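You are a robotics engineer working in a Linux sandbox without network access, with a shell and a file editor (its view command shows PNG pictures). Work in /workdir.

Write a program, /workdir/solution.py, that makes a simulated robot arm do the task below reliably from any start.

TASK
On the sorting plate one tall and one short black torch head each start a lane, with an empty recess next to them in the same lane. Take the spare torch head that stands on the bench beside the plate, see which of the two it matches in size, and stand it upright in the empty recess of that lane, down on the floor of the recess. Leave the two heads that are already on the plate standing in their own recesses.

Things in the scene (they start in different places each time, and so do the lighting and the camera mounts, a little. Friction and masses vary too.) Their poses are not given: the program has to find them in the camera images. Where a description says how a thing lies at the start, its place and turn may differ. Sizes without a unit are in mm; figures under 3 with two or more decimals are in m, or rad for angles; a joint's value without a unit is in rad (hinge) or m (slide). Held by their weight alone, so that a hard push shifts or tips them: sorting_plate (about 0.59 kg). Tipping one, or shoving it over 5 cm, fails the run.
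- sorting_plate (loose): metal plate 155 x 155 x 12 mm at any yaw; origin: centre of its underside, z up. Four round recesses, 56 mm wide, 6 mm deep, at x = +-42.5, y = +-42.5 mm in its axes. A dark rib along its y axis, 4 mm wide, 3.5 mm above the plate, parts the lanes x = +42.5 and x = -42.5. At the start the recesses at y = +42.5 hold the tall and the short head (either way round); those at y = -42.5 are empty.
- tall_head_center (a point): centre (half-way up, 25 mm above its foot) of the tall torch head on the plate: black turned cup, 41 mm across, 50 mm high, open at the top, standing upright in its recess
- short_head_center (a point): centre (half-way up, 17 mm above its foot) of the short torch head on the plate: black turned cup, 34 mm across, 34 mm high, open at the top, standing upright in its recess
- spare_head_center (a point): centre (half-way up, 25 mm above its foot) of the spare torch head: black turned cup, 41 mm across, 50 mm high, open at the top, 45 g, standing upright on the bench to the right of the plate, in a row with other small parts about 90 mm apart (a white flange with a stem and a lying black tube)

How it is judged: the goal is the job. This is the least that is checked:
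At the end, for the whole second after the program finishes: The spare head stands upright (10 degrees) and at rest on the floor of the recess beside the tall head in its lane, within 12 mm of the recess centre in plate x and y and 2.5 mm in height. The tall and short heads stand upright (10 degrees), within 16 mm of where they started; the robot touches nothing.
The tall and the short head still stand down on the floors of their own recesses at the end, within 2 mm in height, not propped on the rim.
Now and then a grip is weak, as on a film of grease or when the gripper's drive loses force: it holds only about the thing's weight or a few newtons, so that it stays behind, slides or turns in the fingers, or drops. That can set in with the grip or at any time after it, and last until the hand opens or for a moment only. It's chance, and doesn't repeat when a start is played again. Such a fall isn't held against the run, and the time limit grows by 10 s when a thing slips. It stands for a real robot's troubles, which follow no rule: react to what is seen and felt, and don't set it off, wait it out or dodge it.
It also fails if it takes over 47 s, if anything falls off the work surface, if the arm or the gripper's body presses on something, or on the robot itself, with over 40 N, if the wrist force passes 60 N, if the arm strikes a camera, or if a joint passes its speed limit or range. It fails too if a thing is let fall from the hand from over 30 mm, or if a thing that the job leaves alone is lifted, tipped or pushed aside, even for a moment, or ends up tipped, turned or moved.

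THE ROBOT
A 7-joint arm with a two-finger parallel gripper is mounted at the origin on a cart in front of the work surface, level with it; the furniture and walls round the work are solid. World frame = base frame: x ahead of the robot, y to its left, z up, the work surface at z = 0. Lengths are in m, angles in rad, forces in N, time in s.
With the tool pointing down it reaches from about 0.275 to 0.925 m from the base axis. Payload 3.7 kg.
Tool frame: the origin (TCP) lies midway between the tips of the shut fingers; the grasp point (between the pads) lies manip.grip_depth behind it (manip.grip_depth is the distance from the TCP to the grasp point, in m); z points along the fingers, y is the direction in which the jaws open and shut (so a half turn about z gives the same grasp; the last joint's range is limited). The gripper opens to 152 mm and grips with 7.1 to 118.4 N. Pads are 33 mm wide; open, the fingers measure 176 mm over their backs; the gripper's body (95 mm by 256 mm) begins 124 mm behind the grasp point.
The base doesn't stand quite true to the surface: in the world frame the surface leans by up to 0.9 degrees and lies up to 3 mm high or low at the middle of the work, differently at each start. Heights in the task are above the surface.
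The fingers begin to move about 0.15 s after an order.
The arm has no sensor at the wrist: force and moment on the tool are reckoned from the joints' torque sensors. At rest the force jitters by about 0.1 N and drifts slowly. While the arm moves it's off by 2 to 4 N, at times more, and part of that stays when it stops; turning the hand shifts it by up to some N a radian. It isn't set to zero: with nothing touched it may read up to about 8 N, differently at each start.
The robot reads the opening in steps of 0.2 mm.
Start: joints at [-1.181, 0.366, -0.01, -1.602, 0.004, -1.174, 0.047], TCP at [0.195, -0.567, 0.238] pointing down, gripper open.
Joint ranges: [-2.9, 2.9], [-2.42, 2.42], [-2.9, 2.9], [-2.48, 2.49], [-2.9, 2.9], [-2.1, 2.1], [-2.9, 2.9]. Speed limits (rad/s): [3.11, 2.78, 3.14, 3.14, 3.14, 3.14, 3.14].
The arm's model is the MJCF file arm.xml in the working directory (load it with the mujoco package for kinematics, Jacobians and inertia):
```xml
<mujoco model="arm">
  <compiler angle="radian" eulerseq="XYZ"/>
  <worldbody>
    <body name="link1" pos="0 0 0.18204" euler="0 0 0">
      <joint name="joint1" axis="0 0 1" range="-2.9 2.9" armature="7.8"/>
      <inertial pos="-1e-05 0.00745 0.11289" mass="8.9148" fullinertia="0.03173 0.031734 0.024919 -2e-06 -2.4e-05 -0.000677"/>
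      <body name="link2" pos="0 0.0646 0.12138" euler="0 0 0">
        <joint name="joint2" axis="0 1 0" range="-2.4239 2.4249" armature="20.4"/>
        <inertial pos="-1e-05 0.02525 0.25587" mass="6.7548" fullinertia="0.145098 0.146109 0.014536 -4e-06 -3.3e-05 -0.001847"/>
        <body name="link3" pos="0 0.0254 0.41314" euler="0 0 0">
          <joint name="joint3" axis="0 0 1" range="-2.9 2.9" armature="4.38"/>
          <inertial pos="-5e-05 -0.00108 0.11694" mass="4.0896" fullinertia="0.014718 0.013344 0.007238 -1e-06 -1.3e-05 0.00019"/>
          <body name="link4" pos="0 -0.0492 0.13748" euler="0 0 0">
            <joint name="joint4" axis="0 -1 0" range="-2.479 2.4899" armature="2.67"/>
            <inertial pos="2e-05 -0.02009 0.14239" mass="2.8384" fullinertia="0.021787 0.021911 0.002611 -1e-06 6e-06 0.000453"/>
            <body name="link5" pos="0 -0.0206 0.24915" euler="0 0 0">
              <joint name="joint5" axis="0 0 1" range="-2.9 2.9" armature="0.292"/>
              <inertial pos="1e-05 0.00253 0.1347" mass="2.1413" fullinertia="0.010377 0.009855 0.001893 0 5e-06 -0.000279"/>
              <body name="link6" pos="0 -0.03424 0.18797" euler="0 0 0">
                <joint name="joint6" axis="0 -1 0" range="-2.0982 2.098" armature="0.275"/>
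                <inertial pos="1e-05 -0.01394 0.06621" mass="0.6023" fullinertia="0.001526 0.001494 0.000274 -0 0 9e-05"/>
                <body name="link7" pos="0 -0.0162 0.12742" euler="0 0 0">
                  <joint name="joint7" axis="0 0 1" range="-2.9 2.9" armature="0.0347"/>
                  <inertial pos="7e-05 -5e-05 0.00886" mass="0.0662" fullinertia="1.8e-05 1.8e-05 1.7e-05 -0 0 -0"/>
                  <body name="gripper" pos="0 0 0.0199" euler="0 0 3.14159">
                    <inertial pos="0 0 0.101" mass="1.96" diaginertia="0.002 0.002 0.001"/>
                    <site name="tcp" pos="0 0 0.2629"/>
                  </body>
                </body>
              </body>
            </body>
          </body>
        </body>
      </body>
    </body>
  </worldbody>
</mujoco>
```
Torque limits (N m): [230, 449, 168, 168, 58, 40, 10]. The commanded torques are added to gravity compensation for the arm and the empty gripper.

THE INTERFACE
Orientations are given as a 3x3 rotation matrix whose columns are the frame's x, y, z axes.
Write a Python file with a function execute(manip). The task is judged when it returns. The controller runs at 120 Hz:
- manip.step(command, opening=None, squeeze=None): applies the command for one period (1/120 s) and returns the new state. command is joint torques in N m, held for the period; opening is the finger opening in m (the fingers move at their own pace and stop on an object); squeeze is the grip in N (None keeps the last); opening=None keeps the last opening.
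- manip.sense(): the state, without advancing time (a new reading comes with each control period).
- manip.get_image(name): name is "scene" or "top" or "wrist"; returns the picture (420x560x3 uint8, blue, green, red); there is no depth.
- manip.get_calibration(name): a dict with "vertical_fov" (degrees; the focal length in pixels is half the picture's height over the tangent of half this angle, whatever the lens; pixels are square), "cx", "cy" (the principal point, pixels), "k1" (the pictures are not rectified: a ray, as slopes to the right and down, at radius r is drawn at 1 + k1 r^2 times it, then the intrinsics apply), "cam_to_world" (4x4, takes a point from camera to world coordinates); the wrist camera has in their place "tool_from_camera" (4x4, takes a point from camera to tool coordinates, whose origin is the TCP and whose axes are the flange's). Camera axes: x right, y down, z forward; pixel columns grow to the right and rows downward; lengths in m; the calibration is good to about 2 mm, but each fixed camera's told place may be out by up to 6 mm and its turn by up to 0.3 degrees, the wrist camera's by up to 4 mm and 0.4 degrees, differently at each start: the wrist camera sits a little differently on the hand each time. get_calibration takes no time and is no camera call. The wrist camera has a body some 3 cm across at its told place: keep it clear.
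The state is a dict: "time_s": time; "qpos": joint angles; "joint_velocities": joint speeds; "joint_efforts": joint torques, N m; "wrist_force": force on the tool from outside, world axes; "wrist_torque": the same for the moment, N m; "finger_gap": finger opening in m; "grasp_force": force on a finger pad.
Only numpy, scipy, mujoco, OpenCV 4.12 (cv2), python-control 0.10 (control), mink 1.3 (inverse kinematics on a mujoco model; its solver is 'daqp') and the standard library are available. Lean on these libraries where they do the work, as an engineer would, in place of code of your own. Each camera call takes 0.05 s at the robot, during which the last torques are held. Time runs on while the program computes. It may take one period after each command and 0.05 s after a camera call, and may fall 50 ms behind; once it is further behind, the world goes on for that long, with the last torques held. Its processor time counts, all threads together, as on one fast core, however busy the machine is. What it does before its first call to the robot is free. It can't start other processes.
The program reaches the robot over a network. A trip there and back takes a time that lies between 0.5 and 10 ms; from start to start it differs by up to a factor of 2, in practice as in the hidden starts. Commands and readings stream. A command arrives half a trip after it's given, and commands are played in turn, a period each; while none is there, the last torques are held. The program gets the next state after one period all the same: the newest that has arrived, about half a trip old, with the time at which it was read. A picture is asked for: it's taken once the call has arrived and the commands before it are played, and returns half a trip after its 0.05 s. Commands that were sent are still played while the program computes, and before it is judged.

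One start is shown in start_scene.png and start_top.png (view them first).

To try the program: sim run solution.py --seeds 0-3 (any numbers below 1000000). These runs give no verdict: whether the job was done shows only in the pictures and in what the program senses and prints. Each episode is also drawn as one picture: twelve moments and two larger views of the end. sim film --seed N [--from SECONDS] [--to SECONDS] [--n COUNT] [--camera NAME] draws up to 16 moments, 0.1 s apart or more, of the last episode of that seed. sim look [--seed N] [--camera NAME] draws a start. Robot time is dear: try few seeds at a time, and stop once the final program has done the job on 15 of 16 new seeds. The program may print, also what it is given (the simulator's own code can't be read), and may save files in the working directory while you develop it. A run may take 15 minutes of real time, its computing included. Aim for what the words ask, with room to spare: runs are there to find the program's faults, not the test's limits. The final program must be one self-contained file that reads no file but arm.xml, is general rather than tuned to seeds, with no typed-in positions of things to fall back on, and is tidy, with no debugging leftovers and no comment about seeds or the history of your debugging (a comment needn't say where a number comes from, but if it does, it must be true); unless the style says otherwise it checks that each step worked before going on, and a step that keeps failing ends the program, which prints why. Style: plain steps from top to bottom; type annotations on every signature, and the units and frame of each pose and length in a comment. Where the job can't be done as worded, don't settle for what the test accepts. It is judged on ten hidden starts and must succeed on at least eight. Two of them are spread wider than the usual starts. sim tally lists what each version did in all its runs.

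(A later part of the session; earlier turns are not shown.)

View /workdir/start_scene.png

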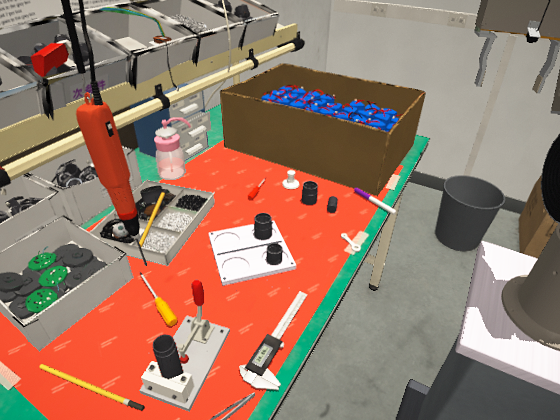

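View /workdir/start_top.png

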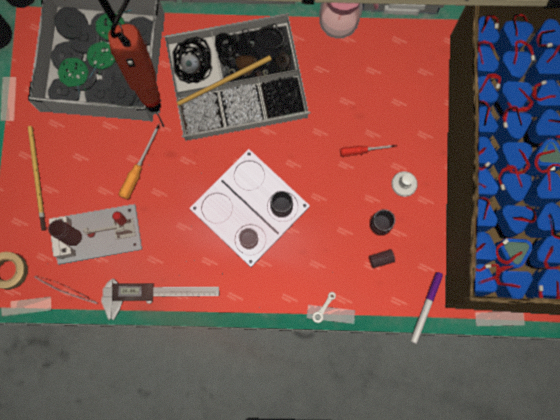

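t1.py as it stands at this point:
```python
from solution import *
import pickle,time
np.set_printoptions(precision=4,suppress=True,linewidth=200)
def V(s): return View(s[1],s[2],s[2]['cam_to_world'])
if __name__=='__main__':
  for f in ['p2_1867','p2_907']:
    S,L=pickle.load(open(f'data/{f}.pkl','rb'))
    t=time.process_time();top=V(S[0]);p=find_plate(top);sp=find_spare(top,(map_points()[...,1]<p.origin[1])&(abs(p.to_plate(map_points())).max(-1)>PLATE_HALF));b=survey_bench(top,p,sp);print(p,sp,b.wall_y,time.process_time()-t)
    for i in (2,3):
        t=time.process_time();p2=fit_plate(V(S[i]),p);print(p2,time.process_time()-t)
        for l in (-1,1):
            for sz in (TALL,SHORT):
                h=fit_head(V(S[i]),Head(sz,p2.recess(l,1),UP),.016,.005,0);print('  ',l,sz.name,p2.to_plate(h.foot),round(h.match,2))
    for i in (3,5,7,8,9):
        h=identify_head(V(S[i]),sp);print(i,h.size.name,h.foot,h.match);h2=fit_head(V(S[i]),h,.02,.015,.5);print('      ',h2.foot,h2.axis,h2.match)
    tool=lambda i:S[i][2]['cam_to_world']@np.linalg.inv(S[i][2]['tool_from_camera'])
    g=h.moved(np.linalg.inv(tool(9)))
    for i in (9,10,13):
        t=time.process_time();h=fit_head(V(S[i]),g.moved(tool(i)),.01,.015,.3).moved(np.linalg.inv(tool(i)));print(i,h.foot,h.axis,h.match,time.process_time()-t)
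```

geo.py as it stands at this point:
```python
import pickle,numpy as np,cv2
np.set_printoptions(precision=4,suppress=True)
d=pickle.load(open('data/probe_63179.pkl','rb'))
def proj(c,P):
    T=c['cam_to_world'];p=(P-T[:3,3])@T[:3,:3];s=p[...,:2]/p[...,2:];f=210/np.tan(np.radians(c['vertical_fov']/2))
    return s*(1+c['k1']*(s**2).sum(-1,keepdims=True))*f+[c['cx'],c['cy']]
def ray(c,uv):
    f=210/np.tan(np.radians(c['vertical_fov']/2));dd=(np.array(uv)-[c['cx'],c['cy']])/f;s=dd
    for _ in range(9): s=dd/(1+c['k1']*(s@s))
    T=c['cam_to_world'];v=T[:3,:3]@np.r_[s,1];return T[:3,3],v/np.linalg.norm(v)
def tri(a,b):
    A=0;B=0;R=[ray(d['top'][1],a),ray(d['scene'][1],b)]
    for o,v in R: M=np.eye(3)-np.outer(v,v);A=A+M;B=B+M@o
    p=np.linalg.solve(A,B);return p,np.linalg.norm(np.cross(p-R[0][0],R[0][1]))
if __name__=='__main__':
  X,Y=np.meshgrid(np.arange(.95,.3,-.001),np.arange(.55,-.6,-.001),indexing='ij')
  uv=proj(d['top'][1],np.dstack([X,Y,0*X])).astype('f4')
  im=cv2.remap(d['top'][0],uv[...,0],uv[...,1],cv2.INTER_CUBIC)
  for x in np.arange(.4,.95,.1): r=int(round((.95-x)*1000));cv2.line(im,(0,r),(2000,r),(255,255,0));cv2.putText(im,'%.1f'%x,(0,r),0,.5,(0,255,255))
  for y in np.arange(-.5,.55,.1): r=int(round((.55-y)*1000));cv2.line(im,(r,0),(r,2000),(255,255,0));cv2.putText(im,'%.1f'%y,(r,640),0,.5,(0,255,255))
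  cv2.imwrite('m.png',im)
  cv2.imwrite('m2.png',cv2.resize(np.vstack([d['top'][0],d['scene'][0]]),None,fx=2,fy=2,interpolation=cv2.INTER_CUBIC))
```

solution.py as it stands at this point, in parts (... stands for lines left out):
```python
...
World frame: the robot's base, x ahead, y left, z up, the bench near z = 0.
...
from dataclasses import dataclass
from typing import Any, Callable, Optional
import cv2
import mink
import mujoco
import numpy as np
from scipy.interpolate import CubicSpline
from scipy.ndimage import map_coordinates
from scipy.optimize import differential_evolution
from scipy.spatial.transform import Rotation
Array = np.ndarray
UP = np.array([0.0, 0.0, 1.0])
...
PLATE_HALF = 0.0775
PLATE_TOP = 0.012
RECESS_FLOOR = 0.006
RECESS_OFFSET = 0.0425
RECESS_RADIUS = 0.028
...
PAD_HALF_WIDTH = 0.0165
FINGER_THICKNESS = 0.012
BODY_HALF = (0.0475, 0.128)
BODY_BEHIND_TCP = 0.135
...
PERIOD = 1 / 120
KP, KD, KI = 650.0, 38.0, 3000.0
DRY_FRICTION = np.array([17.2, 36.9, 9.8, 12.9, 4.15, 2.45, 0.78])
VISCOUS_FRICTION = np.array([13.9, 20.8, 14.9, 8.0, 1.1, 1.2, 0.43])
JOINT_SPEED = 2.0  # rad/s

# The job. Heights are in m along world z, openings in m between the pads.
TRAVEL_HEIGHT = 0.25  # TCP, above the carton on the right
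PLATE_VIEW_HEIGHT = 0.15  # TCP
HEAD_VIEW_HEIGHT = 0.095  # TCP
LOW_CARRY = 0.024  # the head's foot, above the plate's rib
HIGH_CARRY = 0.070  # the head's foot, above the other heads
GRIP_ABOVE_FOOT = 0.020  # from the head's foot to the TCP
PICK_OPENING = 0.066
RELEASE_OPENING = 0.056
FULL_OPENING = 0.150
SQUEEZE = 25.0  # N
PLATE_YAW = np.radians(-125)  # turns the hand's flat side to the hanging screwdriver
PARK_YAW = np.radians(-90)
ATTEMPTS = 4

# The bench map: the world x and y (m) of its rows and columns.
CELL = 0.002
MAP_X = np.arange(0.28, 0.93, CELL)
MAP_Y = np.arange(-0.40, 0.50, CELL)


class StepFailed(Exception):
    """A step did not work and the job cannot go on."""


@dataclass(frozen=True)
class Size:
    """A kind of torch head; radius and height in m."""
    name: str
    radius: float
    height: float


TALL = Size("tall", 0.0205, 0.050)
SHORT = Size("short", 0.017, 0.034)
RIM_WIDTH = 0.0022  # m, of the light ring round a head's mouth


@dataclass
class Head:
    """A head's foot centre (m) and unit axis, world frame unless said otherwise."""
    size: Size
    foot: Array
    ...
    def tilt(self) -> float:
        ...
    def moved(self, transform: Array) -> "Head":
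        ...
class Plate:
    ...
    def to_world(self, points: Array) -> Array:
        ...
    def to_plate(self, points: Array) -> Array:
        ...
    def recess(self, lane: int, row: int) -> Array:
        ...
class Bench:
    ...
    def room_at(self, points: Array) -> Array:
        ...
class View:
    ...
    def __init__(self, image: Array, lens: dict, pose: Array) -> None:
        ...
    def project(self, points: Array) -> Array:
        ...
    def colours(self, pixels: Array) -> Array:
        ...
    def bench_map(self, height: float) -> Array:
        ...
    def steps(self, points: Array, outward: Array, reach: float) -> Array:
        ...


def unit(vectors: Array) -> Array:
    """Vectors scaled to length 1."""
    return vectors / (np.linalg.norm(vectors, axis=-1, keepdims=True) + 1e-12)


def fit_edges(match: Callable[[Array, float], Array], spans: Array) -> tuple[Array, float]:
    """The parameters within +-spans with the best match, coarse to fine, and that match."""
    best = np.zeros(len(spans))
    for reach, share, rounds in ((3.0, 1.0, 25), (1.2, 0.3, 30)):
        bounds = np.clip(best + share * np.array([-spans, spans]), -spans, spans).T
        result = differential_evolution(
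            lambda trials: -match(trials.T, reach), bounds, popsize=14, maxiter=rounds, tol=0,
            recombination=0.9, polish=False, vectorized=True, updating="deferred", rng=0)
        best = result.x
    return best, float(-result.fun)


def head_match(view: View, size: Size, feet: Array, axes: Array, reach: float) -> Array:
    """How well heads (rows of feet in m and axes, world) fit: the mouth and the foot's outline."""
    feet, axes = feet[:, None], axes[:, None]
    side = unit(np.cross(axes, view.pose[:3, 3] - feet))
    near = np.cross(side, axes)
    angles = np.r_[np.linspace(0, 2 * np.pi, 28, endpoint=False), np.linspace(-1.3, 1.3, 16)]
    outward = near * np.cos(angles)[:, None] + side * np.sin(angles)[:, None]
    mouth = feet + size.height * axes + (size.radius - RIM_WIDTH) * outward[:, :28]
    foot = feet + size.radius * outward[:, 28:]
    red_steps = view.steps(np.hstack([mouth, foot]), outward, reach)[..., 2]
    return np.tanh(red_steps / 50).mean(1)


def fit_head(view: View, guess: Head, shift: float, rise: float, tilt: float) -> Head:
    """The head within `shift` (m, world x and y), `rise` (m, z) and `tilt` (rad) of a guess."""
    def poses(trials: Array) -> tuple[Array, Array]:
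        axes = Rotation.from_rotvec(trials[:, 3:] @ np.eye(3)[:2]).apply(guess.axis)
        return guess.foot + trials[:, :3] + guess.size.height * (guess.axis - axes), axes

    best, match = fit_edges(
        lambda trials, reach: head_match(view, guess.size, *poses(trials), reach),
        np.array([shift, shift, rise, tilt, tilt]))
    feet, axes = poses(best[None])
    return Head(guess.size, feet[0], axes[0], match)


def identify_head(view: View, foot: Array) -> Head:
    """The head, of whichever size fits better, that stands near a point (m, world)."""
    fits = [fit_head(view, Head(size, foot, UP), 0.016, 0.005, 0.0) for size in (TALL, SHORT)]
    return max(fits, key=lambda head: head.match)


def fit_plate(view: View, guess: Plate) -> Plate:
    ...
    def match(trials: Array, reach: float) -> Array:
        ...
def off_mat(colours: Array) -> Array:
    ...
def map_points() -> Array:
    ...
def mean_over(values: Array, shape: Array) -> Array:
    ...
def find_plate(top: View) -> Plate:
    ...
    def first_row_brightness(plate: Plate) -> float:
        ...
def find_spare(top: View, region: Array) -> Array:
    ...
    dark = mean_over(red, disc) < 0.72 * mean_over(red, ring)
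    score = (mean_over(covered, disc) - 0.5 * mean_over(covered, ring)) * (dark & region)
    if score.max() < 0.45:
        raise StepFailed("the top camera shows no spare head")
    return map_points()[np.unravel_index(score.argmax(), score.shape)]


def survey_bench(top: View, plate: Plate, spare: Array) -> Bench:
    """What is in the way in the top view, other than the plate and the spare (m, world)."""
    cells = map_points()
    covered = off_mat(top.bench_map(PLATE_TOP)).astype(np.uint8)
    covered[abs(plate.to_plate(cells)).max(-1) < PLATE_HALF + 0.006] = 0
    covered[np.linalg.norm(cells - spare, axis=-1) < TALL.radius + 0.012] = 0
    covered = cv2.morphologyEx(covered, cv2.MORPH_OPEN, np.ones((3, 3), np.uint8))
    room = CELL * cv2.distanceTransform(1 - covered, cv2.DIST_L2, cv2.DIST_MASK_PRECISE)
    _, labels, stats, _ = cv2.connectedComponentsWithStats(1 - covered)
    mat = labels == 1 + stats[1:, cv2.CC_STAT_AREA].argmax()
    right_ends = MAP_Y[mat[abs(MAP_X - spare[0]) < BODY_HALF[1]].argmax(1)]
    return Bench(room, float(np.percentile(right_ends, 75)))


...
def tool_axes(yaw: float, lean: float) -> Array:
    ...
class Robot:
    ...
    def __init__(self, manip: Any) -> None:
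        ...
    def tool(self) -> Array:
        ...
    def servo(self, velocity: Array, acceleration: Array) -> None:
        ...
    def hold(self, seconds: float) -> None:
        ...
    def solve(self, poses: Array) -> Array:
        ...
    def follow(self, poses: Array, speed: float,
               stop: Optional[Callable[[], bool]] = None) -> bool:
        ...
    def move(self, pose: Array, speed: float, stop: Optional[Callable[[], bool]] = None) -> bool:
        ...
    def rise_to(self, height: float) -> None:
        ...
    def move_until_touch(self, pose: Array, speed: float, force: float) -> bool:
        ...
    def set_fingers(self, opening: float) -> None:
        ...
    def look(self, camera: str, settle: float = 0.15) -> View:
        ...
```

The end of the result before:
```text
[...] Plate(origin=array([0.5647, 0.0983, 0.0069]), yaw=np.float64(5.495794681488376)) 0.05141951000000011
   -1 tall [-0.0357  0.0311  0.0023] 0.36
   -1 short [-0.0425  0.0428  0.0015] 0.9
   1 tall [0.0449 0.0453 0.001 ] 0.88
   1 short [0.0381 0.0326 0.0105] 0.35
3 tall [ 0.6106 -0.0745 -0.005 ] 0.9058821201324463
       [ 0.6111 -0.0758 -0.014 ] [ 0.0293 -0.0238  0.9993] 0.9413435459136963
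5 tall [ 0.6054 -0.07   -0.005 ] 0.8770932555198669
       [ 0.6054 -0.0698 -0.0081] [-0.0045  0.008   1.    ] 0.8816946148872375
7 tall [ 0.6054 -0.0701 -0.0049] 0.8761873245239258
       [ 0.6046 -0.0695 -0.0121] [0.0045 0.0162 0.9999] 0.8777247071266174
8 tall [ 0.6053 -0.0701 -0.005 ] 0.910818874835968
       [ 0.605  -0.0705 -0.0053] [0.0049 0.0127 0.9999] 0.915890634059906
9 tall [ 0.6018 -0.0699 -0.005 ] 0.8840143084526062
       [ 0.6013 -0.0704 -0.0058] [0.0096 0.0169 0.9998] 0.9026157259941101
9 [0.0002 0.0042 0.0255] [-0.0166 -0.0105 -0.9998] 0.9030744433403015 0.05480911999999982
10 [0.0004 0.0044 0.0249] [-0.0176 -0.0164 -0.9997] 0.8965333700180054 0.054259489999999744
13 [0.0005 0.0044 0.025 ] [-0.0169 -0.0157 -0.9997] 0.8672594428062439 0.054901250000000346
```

```bash
cd /workdir; cat > t2.py <<'E'
from t1 import *
import matplotlib; matplotlib.use('Agg'); import matplotlib.pyplot as P
fig,A=P.subplots(2,4,figsize=(18,9))
for f,a in zip(['p2_1867','p2_907'],A):
    S,L=pickle.load(open(f'data/{f}.pkl','rb'))
    top=V(S[0]);p=find_plate(top);sp=find_spare(top,(map_points()[...,1]<p.origin[1])&(abs(p.to_plate(map_points())).max(-1)>PLATE_HALF))
    p=fit_plate(V(S[3]),p);sp[2]=p.origin[2]
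    for ax,(i,g) in zip(a,[(3,p.recess(-1,1)),(3,p.recess(1,1)),(8,sp)]):
        v=V(S[i]);h=identify_head(v,g);c=v.pose[:3,3];m=h.foot+UP*h.size.height;m=c+(m-c)*(g[2]+h.size.height-c[2])/(m[2]-c[2])
        r=np.linspace(.01,.025,100);t=np.linspace(0,6.28,12,endpoint=False)
        pts=m+r[None,:,None]*np.c_[np.cos(t),np.sin(t),0*t][:,None]
        ax.plot(r*1e3,v.colours(v.project(pts))[...,0].T);ax.grid();ax.set_title(h.size.name+str(p.to_plate(m)))
    r=np.linspace(.072,.083,100);v=V(S[3])
    for d in ([1,0],[0,1],[-1,0],[0,-1]):
        pts=p.to_world(r[None,:,None]*np.r_[d,0]+np.linspace(-.01,.02,20)[:,None,None]*np.r_[d[::-1],0]+UP*.012);a[3].plot(r*1e3,v.colours(v.project(pts))[...,0].mean(0))
    a[3].grid()
P.tight_layout();P.savefig('m.png',dpi=85)
E
python3 t2.py; MUJOCO_GL=osmesa python3 -c "
import mujoco
m=mujoco.MjModel.from_xml_path('arm.xml');mujoco.Renderer(m);print('gl')" 2>&1 | tail -1
```

View /workdir/m.png

```text
AttributeError: 'NoneType' object has no attribute 'glGetError'
```

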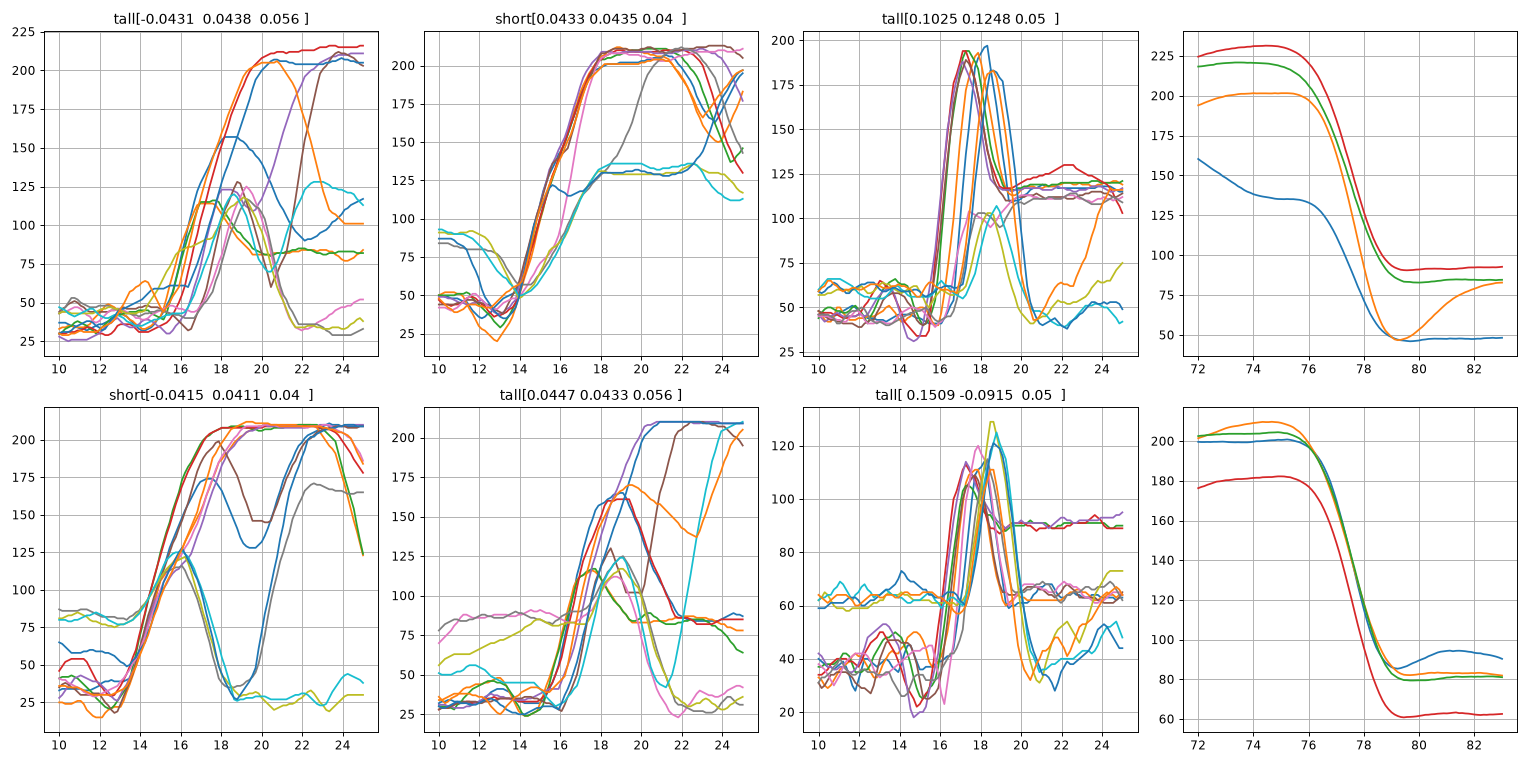

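```bash
cd /workdir; python3 - <<'E'
s=open('solution.py').read()
s=s.replace('''    """A kind of torch head; radius and height in m."""
    name: str
    radius: float
    height: float
''','''    """A kind of torch head; lengths in m."""
    name: str
    radius: float
    height: float
    mouth_radius: float  # inside the light ring on its rim
''').replace('''0.0205, 0.050)''','0.0205, 0.050, 0.0171)').replace('0.017, 0.034)','0.017, 0.034, 0.0145)').replace('''RIM_WIDTH = 0.0022  # m, of the light ring round a head's mouth
''','').replace('(size.radius - RIM_WIDTH)','size.mouth_radius')
a=s.index('def fit_edges');b=s.index('def head_match')
s=s[:a]+'''def fit_edges(match: Callable[[Array, float], Array], spans: Array) -> tuple[Array, float]:
    """The parameters within +-spans with the best match, coarse to fine, and that match."""
    scatter = np.random.default_rng(0).uniform(-spans, spans, (1500, len(spans)))
    population = scatter[np.argsort(-match(scatter, 4.0))[:50]]
    for reach, strategy in ((2.5, "rand1bin"), (1.2, "best1bin")):
        result = differential_evolution(
            lambda trials: -match(trials.T, reach), np.c_[-spans, spans], strategy=strategy,
            init=population, maxiter=22, mutation=(0.3, 0.8), recombination=0.8, tol=0,
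            polish=False, vectorized=True, updating="deferred", rng=0)
        population = result.population
    return result.x, float(-result.fun)


'''+s[b:]
open('solution.py','w').write(s)
E
python3 t1.py
cat > t3.py <<'E'
from t1 import *
r=np.random.default_rng(1)
for f in ['p2_1867','p2_907']:
    S,L=pickle.load(open(f'data/{f}.pkl','rb'))
    top=V(S[0]);p=find_plate(top);sp=find_spare(top,(map_points()[...,1]<p.origin[1])&(abs(p.to_plate(map_points())).max(-1)>PLATE_HALF))
    p=fit_plate(V(S[3]),p);sp[2]=p.origin[2]
    for i,g in [(3,p.recess(-1 if f=='p2_1867' else 1,1)),(7,sp)]:
        v=V(S[i]);h=identify_head(v,g);E=[]
        for k in range(30):
            ax=Rotation.from_rotvec(np.r_[r.uniform(-.5,.5,2),0]).apply(UP)
            o=fit_head(v,Head(TALL,h.foot+.05*(UP-ax)+r.uniform(-1,1,3)*[.025,.025,.004],ax),.03,.005,.7);E.append((np.linalg.norm((o.foot-h.foot)[:2]),o.tilt(),o.match))
        print(np.percentile(E,[0,10,50,90,100],axis=0).T)
E
python3 t3.py
```

```text
Plate(origin=array([0.578, 0.178, 0.   ]), yaw=np.float64(3.717551306747922)) [0.562 0.02  0.   ] -0.20199999999999985 0.3754363999999999
Plate(origin=array([0.5728, 0.1814, 0.0042]), yaw=np.float64(3.7162530236883864)) 0.05704639999999994
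   -1 tall [-0.044   0.0432  0.0026] 0.88
   -1 short [-0.0537  0.0441  0.0012] 0.52
   1 tall [0.0418 0.0461 0.001 ] 0.5
   1 short [0.0423 0.0434 0.0033] 0.82
Plate(origin=array([0.5731, 0.1816, 0.002 ]), yaw=np.float64(3.7199420907342384)) 0.05494001999999987
   -1 tall [-0.0436  0.0437  0.0028] 0.91
   -1 short [-0.0569  0.0446  0.001 ] 0.46
   1 tall [0.0443 0.0434 0.001 ] 0.4
   1 short [0.0436 0.0435 0.0108] 0.81
3 tall [0.5572 0.0239 0.0028] 0.7633650302886963
       [0.5577 0.0234 0.0015] [-0.0108  0.0059  0.9999] 0.7685554027557373
5 tall [ 0.555   0.0226 -0.0048] 0.9477282166481018
       [ 0.5501  0.0351 -0.0068] [ 0.091  -0.2409  0.9663] 0.9612402319908142
7 tall [ 0.5548  0.0226 -0.0049] 0.9505151510238647
       [ 0.5499  0.0352 -0.0065] [ 0.0932 -0.2451  0.965 ] 0.9626596570014954
8 tall [ 0.5551  0.0219 -0.0029] 0.8867244720458984
       [0.5551 0.0222 0.0009] [ 0.0076 -0.0323  0.9994] 0.9390775561332703
9 tall [ 0.5499  0.0217 -0.0043] 0.867112934589386
       [ 0.5499  0.0222 -0.002 ] [ 0.0051 -0.0271  0.9996] 0.9156917333602905
9 [0.0056 0.0028 0.0209] [ 0.0268 -0.0064 -0.9996] 0.9164366126060486 0.0438957499999999
10 [0.0053 0.0032 0.0216] [ 0.0288 -0.0102 -0.9995] 0.9201353192329407 0.043837930000000025
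13 [0.0057 0.0035 0.0198] [ 0.0302 -0.0231 -0.9993] 0.8808258175849915 0.04467938999999976
Plate(origin=array([0.568, 0.094, 0.   ]), yaw=np.float64(5.550147021341968)) [ 0.614 -0.078  0.   ] -0.21399999999999986 0.3672619199999998
Plate(origin=array([0.5652, 0.0982, 0.0089]), yaw=np.float64(5.497605287896297)) 0.057544609999999885
   -1 tall [-0.0371  0.0334  0.0024] 0.59
   -1 short [-0.042   0.0426  0.0016] 0.87
   1 tall [0.0449 0.0441 0.0014] 0.88
   1 short [0.0465 0.0555 0.001 ] 0.45
Plate(origin=array([0.5647, 0.0983, 0.0069]), yaw=np.float64(5.495995775948431)) 0.05596659000000015
   -1 tall [-0.0356  0.0302  0.0072] 0.42
   -1 short [-0.0423  0.0425  0.002 ] 0.89
   1 tall [0.0446 0.043  0.0055] 0.91
   1 short [0.0364 0.0347 0.0011] 0.32
3 tall [ 0.6082 -0.0718  0.0032] 0.9392823576927185
       [ 0.608  -0.072   0.0047] [-0.0051  0.0137  0.9999] 0.9414359927177429
5 tall [ 0.6063 -0.0729  0.005 ] 0.8502978682518005
       [ 0.6062 -0.0725  0.0101] [ 0.0121 -0.0327  0.9994] 0.8819833993911743
7 tall [ 0.6062 -0.0727  0.0045] 0.8485425710678101
       [ 0.6022 -0.0603  0.0056] [ 0.0844 -0.25    0.9646] 0.8502930998802185
8 tall [ 0.6062 -0.0732  0.0048] 0.8538944125175476
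       [ 0.6057 -0.0725  0.0072] [ 0.0157 -0.0309  0.9994] 0.9159752130508423
9 tall [ 0.6028 -0.073   0.0046] 0.8125177025794983
       [ 0.6019 -0.0727  0.0073] [ 0.0251 -0.0244  0.9994] 0.8907144665718079
9 [0.0024 0.0036 0.0126] [ 0.0244 -0.027  -0.9993] 0.8926926255226135 0.04376944000000016
10 [0.0023 0.0037 0.0126] [ 0.0271 -0.0285 -0.9992] 0.8879477977752686 0.0439126700000001
13 [0.0022 0.0038 0.013 ] [ 0.0279 -0.0311 -0.9991] 0.8563079237937927 0.04295885000000066
[[0.     0.0001 0.0003 0.0004 0.0006]
 [0.0193 0.021  0.0247 0.0303 0.031 ]
 [0.9258 0.9267 0.9272 0.9278 0.9281]]
[[0.0005 0.0006 0.0007 0.0022 0.0142]
 [0.0229 0.0249 0.0264 0.0522 0.2676]
 [0.9559 0.9603 0.9605 0.9607 0.9629]]
[[0.0001 0.0002 0.0005 0.0007 0.0143]
 [0.0161 0.0172 0.0203 0.0221 0.656 ]
 [0.7282 0.9162 0.9168 0.917  0.9173]]
[[0.0006 0.0008 0.001  0.0111 0.0141]
 [0.0297 0.0307 0.0329 0.2666 0.4645]
 [0.6929 0.849  0.8802 0.8806 0.8808]]
```

```bash
cd /workdir; python3 - <<'E'
s=open('solution.py').read()
a=s.index('    angles = np.r_[np.linspace(0, 2');b=s.index('def fit_head')
s=s[:a]+'''
    def arc(angles: Array) -> Array:
        return near * np.cos(angles)[:, None] + side * np.sin(angles)[:, None]

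    outward = arc(np.linspace(0, 2 * np.pi, 28, endpoint=False))
    mouth = view.steps(feet + size.height * axes + size.mouth_radius * outward, outward, reach)
    outward = arc(np.linspace(-1.3, 1.3, 16))
    edge = feet + (size.radius - FOOT_INSET) * outward
    # The second, wider look keeps the thin light ring from passing for the foot's outline.
    foot = np.minimum(view.steps(edge, outward, reach), view.steps(edge, outward, reach + 4))
    return np.tanh(np.hstack([mouth, foot])[..., 2] / 50).mean(1)


'''+s[b:]
s=s.replace('''0.017, 0.034, 0.0145)
''','''0.017, 0.034, 0.0145)
FOOT_INSET = 0.001  # m by which the foot's outline lies inside the head's radius
GOOD_MATCH = 0.62  # the least match of a fitted head that is believed
''').replace('LOW_CARRY = 0.024','LOW_CARRY = 0.026').replace('GRIP_ABOVE_FOOT = 0.020','GRIP_ABOVE_FOOT = 0.019').replace('PICK_OPENING = 0.066','PICK_OPENING = 0.068')
s+='''

# ---------------------------------------------------------------- planning

def hand_pose_for(held: Head, foot: Array, yaw: float) -> Array:
    """The hand pose that has a held head (tool frame) upright with its foot at a point (m, world)."""
    lean = -np.arctan2(held.axis[0], -held.axis[2])
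    return np.r_[foot - tool_axes(yaw, lean) @ held.foot, yaw, lean]


def body_overhang(yaw: float, lean: float) -> float:
    """How far (m) the lower edge of the hand's body reaches from the TCP towards world -y."""
    row = tool_axes(yaw, lean)[1]
    return float(abs(row[:2]) @ BODY_HALF + row[2] * BODY_BEHIND_TCP)


def plan_grasp(bench: Bench, head: Head, grip_depth: float) -> Array:
    """The hand pose round a head with the most room for the fingers and the hand's body."""
    back = PICK_OPENING / 2 + FINGER_THICKNESS
    fingers = np.array([[x * PAD_HALF_WIDTH, y * back, 0] for x in (-1, 0, 1) for y in (-1, 1)])
    between_pads = head.foot + (GRIP_ABOVE_FOOT + grip_depth) * head.axis
    options = []
    for yaw in np.radians(np.arange(-130, 50, 5)):
        along, across, down = head.axis @ tool_axes(yaw, 0.0)
        for extra_lean in np.radians([0, -8, -16]):
            lean = np.arctan2(along, -down) + extra_lean
            axes = tool_axes(yaw, lean)
            tcp = between_pads + grip_depth * axes[:, 2]
            finger_room = bench.room_at(tcp + fingers @ axes.T).min()
            body_room = tcp[1] - body_overhang(yaw, lean) - bench.wall_y
            if finger_room > 0.003 - HEAD_BERTH and body_room > 0.008:
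                score = (min(finger_room, 0.02) + min(body_room, 0.025) - 0.05 * abs(across)
                         - 0.04 * abs(extra_lean) - 0.003 * abs(yaw - PLATE_YAW))
                options.append((score, np.r_[tcp, yaw, lean]))
    if not options:
        raise StepFailed("there is no room for the hand round the spare head")
    return max(options, key=lambda option: option[0])[1]


def plan_carry(bench: Bench, held: Head, start: Array, yaw: float, goal: Array) -> Array:
    """Hand poses that take a held head's foot from above `start` to above `goal` (m, world).

    The shortest low curve round the things in the way is preferred, since a head that slips
    from there stays standing. Failing that, the head goes over them.
    """
    share = np.linspace(0, 1, 30)
    yaws = yaw + (PLATE_YAW - yaw) * share ** 2 * (3 - 2 * share)
    handles = np.array([length * np.array([np.cos(angle), np.sin(angle)])
                        for length in (np.linalg.norm((goal - start)[:2]) / 3, 0.05, 0.12, 0.2)
                        for angle in np.linspace(0, 2 * np.pi, 16, endpoint=False)])
    first, second = (handles[index.ravel(), None] for index in np.indices([len(handles)] * 2))
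    s = share[:, None]
    curves = ((1 - s) ** 3 * start[:2] + 3 * (1 - s) ** 2 * s * (start[:2] + first)
              + 3 * (1 - s) * s ** 2 * (goal[:2] + second) + s ** 3 * goal[:2])
    lengths = np.linalg.norm(np.diff(curves, axis=1), axis=-1).sum(1)

    lean = hand_pose_for(held, start, yaw)[4]
    body_room = curves[..., 1] - [body_overhang(turn, lean) for turn in yaws] - bench.wall_y
    lengths += 100 * np.maximum(0.02 - body_room.min(1), 0)  # keeps the hand off the carton
    gaps = bench.room_at(curves) - held.size.radius
    needed = np.clip(min(gaps[0, 0], gaps[0, -1]) - 0.002, 0.006, 0.014)
    low_lengths = np.where(gaps.min(1) > needed, lengths, np.inf)
    if low_lengths.min() < lengths.min() + 0.2:
        curve, height = curves[low_lengths.argmin()], LOW_CARRY
    else:
        curve, height = curves[lengths.argmin()], HIGH_CARRY
    height += goal[2] - RECESS_FLOOR
    return np.array([hand_pose_for(held, np.r_[point, height], turn)
                     for point, turn in zip(curve, yaws)])


# ---------------------------------------------------------------- the steps of the job

class SlipWatch:
    """Tells, from the finger gap and wrist pictures, whether a held head (tool frame) has moved."""

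    def __init__(self, robot: Robot, held: Head) -> None:
        self.robot, self.held = robot, held
        self.next_picture = 0.0  # s

    def __call__(self) -> bool:
        robot, held = self.robot, self.held
        if not fingers_on(robot, held.size):
            return True
        if robot.state["time_s"] < self.next_picture:
            return False
        head = held.moved(robot.tool())
        view = robot.look("wrist", settle=0.0)
        self.next_picture = robot.state["time_s"] + 0.1
        slides = np.arange(-0.002, 0.03, 0.001)[:, None]  # m, out of the fingers
        matches = head_match(view, head.size, head.foot - slides * head.axis, head.axis[None], 1.2)
        return bool(slides[matches.argmax(), 0] > 0.0035 or matches.max() < 0.6 * held.match)


def fingers_on(robot: Robot, size: Size) -> bool:
    """Whether the finger gap is that of a head of this size."""
    return abs(robot.state["finger_gap"] - 2 * size.radius) < 0.006


def inspect_plate(robot: Robot, plate: Plate) -> tuple[View, Plate, dict[int, Head]]:
    """Look down on the plate: the picture, the plate and the head that starts each lane."""
    robot.opening = FULL_OPENING
    robot.move(np.r_[plate.origin[:2], PLATE_VIEW_HEIGHT, PLATE_YAW, 0.0], 0.35)
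    view = robot.look("wrist")
    plate = fit_plate(view, plate)
    heads = {}
    for lane in (-1, 1):
        robot.hold(0.05)
        heads[lane] = identify_head(view, plate.recess(lane, 1))
    if min(head.match for head in heads.values()) < GOOD_MATCH or heads[-1].size == heads[1].size:
        raise StepFailed("the plate does not show a tall and a short head in their recesses")
    return view, plate, heads


def hover_over(robot: Robot, bench: Bench, foot: Array) -> View:
    """Look down on a head's place (m, world), the hand already turned for the grasp."""
    robot.opening = PICK_OPENING
    grasp = plan_grasp(bench, Head(TALL, foot, UP), robot.manip.grip_depth)
    robot.move(np.r_[foot[:2], foot[2] + HEAD_VIEW_HEIGHT, grasp[3], 0.0], 0.35)
    return robot.look("wrist")


def grasp_head(robot: Robot, bench: Bench, head: Head) -> Optional[Head]:
    """Grip a head; its pose in the tool frame, or None if it is not in the fingers."""
    grasp = plan_grasp(bench, head, robot.manip.grip_depth)
    robot.move(grasp + np.r_[0.05 * head.axis, 0, 0], 0.2)
    if robot.move_until_touch(grasp, 0.07, 12.0):
        return None
    robot.set_fingers(0.0)
    if not fingers_on(robot, head.size):
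        return None
    view = robot.look("wrist", settle=0.0)
    to_tool = np.linalg.inv(robot.tool())
    held = fit_head(view, head, 0.014, 0.0, head.tilt()).moved(to_tool)
    return held if held.match > GOOD_MATCH else None


def carry_head(robot: Robot, bench: Bench, held: Head, goal: Array) -> bool:
    """Lift a held head and bring it above a point (m, world); False as soon as it slips."""
    route = plan_carry(bench, held, held.moved(robot.tool()).foot, robot.pose[3], goal)
    slipped = SlipWatch(robot, held)
    return robot.move(route[0], 0.08, slipped) and robot.follow(route, 0.16, slipped)


def lower_head(robot: Robot, held: Head, foot: Array) -> None:
    """Lower a held head onto a point (m, world) until the hand feels it stand."""
    robot.hold(0.15)
    if not robot.move_until_touch(hand_pose_for(held, foot - 0.006 * UP, robot.pose[3]), 0.014, 6.0):
        print("No touch felt on the way down: the head is loose in the fingers.")


def set_down_slipped(robot: Robot, plate: Plate, held: Head) -> None:
    """Stand a head that has slipped where it is, or just off the plate if it is over its edge."""
    if not fingers_on(robot, held.size):
        return
    foot = plate.to_plate(held.moved(robot.tool()).foot)
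    side = abs(foot[:2]).argmax()
    on_plate = abs(foot[side]) < PLATE_HALF - 0.006
    clear = PLATE_HALF + held.size.radius + 0.005
    if not on_plate and abs(foot[side]) < clear:
        foot[side] = np.copysign(clear, foot[side])
        robot.move(hand_pose_for(held, plate.to_world(foot), robot.pose[3]), 0.08)
    foot[2] = PLATE_TOP if on_plate else 0.0
    if fingers_on(robot, held.size):
        lower_head(robot, held, plate.to_world(foot))


def let_go(robot: Robot) -> None:
    """Open the fingers a little, unless they are shut on nothing, and draw the hand up."""
    if SHORT.radius < robot.state["finger_gap"] and robot.opening == 0.0:
        robot.set_fingers(robot.state["finger_gap"] + RELEASE_GAP)
    robot.rise_to(max(robot.pose[2], HEAD_VIEW_HEIGHT) + 0.01)


def refind_spare(robot: Robot, bench: Bench, plate: Plate, size: Size, place: Array) -> Head:
    """The spare, upright or propped, near a place (m, world) or else wherever the top view has it."""
    def look_near(point: Array) -> Head:
        by_plate = abs(plate.to_plate(point)[:2]).max() < PLATE_HALF + size.radius
        foot = np.r_[point[:2], plate.origin[2] + PLATE_TOP * by_plate]
        view = hover_over(robot, bench, foot)
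        upright = fit_head(view, Head(size, foot, UP), 0.035, 0.003, 0.0)
        robot.hold(0.05)
        propped = fit_head(view, Head(size, foot, UP), 0.035, 0.006, 0.7)
        return propped if propped.match > upright.match + 0.05 else upright

    head = look_near(place)
    if head.match < GOOD_MATCH:
        robot.rise_to(TRAVEL_HEIGHT)
        above = robot.pose
        robot.move(PARK_POSE, 0.6)
        place = find_spare(robot.look("top"), bench.room > 0.004)
        robot.move(np.r_[place[:2], above[2:]], 0.6)
        head = look_near(place)
    if head.match < GOOD_MATCH:
        raise StepFailed("the spare head has fallen over or is out of sight")
    return head


def sort_spare(robot: Robot) -> None:
    """The whole job."""
    # 1. Find the plate from the top camera, then measure it and its heads from the wrist.
    top = robot.look("top", settle=0.0)
    rough = find_plate(top)
    robot.move(np.r_[rough.origin[:2], TRAVEL_HEIGHT, PLATE_YAW, 0.0], 0.6)
    _, plate, heads = inspect_plate(robot, rough)

    # 2. Line the top view up with the wrist's, and map the spare and what is in the way.
    top.pose[:2, 3] += (plate.origin - rough.origin)[:2]
    cells = map_points()
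    beside = (cells[..., 1] < plate.origin[1]) & (abs(plate.to_plate(cells)).max(-1) > PLATE_HALF)
    place = find_spare(top, beside) + plate.origin[2] * UP
    bench = survey_bench(top, plate, list(heads.values()), place)

    # 3. See which of the two heads the spare matches.
    spare = identify_head(hover_over(robot, bench, place), place)
    if spare.match < GOOD_MATCH:
        raise StepFailed("the thing beside the plate does not look like a standing torch head")
    lane = next(lane for lane, head in heads.items() if head.size == spare.size)
    print(f"The spare matches the {spare.size.name} head.")

    for attempt in range(ATTEMPTS):
        if attempt > 0:
            spare = refind_spare(robot, bench, plate, spare.size, place)

        # 4. Grip it.
        held = grasp_head(robot, bench, spare)
        if held is None:
            print("The grasp missed.")
            place = spare.foot
            let_go(robot)
            continue

        # 5. Carry it to the empty recess of its lane.
        if not carry_head(robot, bench, held, plate.recess(lane, -1)):
            print("The head slipped: setting it down to grip it afresh.")
            set_down_slipped(robot, plate, held)
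            place = held.moved(robot.tool()).foot
            let_go(robot)
            continue

        # 6. Stand it on the recess's floor and let go.
        lower_head(robot, held, plate.recess(lane, -1))
        let_go(robot)

        # 7. Check that all three heads stand in their recesses.
        view, plate, _ = inspect_plate(robot, plate)
        place = plate.recess(lane, -1)
        spare = fit_head(view, Head(spare.size, place, UP), 0.02, 0.0, 0.3)
        off_centre = np.linalg.norm(spare.foot[:2] - place[:2])
        if (spare.match > GOOD_MATCH and spare.tilt() < np.radians(6)
                and off_centre < RECESS_RADIUS - spare.size.radius + 0.002):
            print(f"Done: the spare stands {1000 * off_centre:.1f} mm from the recess's centre, "
                  f"{np.degrees(spare.tilt()):.1f} degrees from upright.")
            return
        print("The spare does not stand on the recess's floor.")
    raise StepFailed(f"the spare head is not in its recess after {ATTEMPTS} attempts")


def execute(manip: Any) -> None:
    """Do the job, or say why it cannot be finished."""
    robot = Robot(manip)
    try:
        sort_spare(robot)
    except StepFailed as reason:
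        print(f"Stopped: {reason}.")
    robot.hold(0.2)
'''
s=s.replace("RELEASE_OPENING = 0.056","RELEASE_GAP = 0.016  # added to the opening to let go").replace("PARK_YAW = np.radians(-90)\n","PARK_POSE = np.array([0.32, -0.36, TRAVEL_HEIGHT, PLATE_YAW, 0.0])  # hand pose out of the top view\nHEAD_BERTH = 0.010  # m of extra room round the heads on the plate, which reach up to the fingers\n")
s=s.replace('def survey_bench(top: View, plate: Plate, spare: Array)','def survey_bench(top: View, plate: Plate, heads: list[Head], spare: Array)').replace('''    _, labels, stats, _ =''','''    for head in heads:
        distance = np.linalg.norm((cells - head.foot)[..., :2], axis=-1)
        room = np.minimum(room, distance - head.size.radius - HEAD_BERTH)
    _, labels, stats, _ =''').replace("UP), 0.016, 0.005, 0.0)","UP), 0.016, 0.0, 0.0)")
open('solution.py','w').write(s)
E
sed -i 's/survey_bench(top,p,sp)/survey_bench(top,p,[],sp)/' t1.py; python3 t3.py
cat > t4.py <<'E'
from t1 import *
import sys
c=pickle.load(open('data/probe_63179.pkl','rb'))['top'][1];O=[]
for i in range(int(sys.argv[1]),int(sys.argv[2])):
    im=cv2.imread(f'pics/look_{i}.png');top=View(im,c,c['cam_to_world'])
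    try:
        p=find_plate(top);sp=find_spare(top,(map_points()[...,1]<p.origin[1])&(abs(p.to_plate(map_points())).max(-1)>PLATE_HALF))
        hs=[Head(TALL,p.recess(l,1),UP) for l in(-1,1)];b=survey_bench(top,p,hs,sp);g=plan_grasp(b,Head(TALL,sp,UP),.0115)
        T=np.eye(4);T[:3,:3]=tool_axes(*g[3:]);T[:3,3]=g[:3];held=Head(TALL,sp,UP).moved(np.linalg.inv(T))
        o=im.copy();px=lambda P:top.project(np.array(P)).round().astype('i4')
        for l in(-1,1):
            r=plan_carry(b,held,sp,g[3],p.recess(l,-1));cv2.polylines(o,[px(r[:,:3]*[1,1,0])],False,(255,0,0) if r[0,2]<.06 else (0,255,255),2)
        cv2.polylines(o,[px([g[:3]+k*.046*T[:3,1] for k in(-1,1)])],False,(0,255,0),2)
        cv2.polylines(o,[px([[.45,b.wall_y,0],[.75,b.wall_y,0]])],False,(255,255,0),1)
        if g[4]: print(i,g)
    except StepFailed as e: print(i,e);o=im
    O.append(cv2.resize(o[70:340,110:490],None,fx=.8,fy=.8,interpolation=cv2.INTER_AREA))
cv2.imwrite('m.png',np.vstack([np.hstack(O[i:i+5]) for i in range(0,len(O),5)]))
E
python3 t4.py 9 49
```

View /workdir/m.png

```text
[[0.0002 0.0003 0.0004 0.0006 0.0183]
 [0.0038 0.0045 0.0056 0.0064 0.342 ]
 [0.9229 0.9296 0.9301 0.9303 0.9305]]
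[[0.0005 0.0006 0.0007 0.0145 0.0152]
 [0.0105 0.013  0.0144 0.2667 0.2709]
 [0.9556 0.9558 0.9571 0.9661 0.9668]]
[[0.0004 0.0006 0.0009 0.0012 0.0014]
 [0.0055 0.0057 0.0068 0.0079 0.009 ]
 [0.9168 0.9174 0.918  0.9181 0.9183]]
[[0.0002 0.0005 0.0006 0.0142 0.0149]
 [0.0055 0.0073 0.0117 0.2831 0.2858]
 [0.8513 0.8523 0.8797 0.8803 0.8806]]
9 there is no room for the hand round the spare head
18 [ 0.602  -0.1556  0.0191 -1.5708 -0.1396]
24 [ 0.6119 -0.1456  0.0191 -1.6581 -0.1396]
25 there is no room for the hand round the spare head
27 [ 0.546  -0.02    0.019  -0.8727  0.    ]
33 [ 0.506  -0.1652  0.0194 -1.5708 -0.2793]
34 there is no room for the hand round the spare head
35 [ 0.618  -0.102   0.019  -1.6581  0.    ]
37 [ 0.552  -0.096   0.019  -1.6581  0.    ]
```

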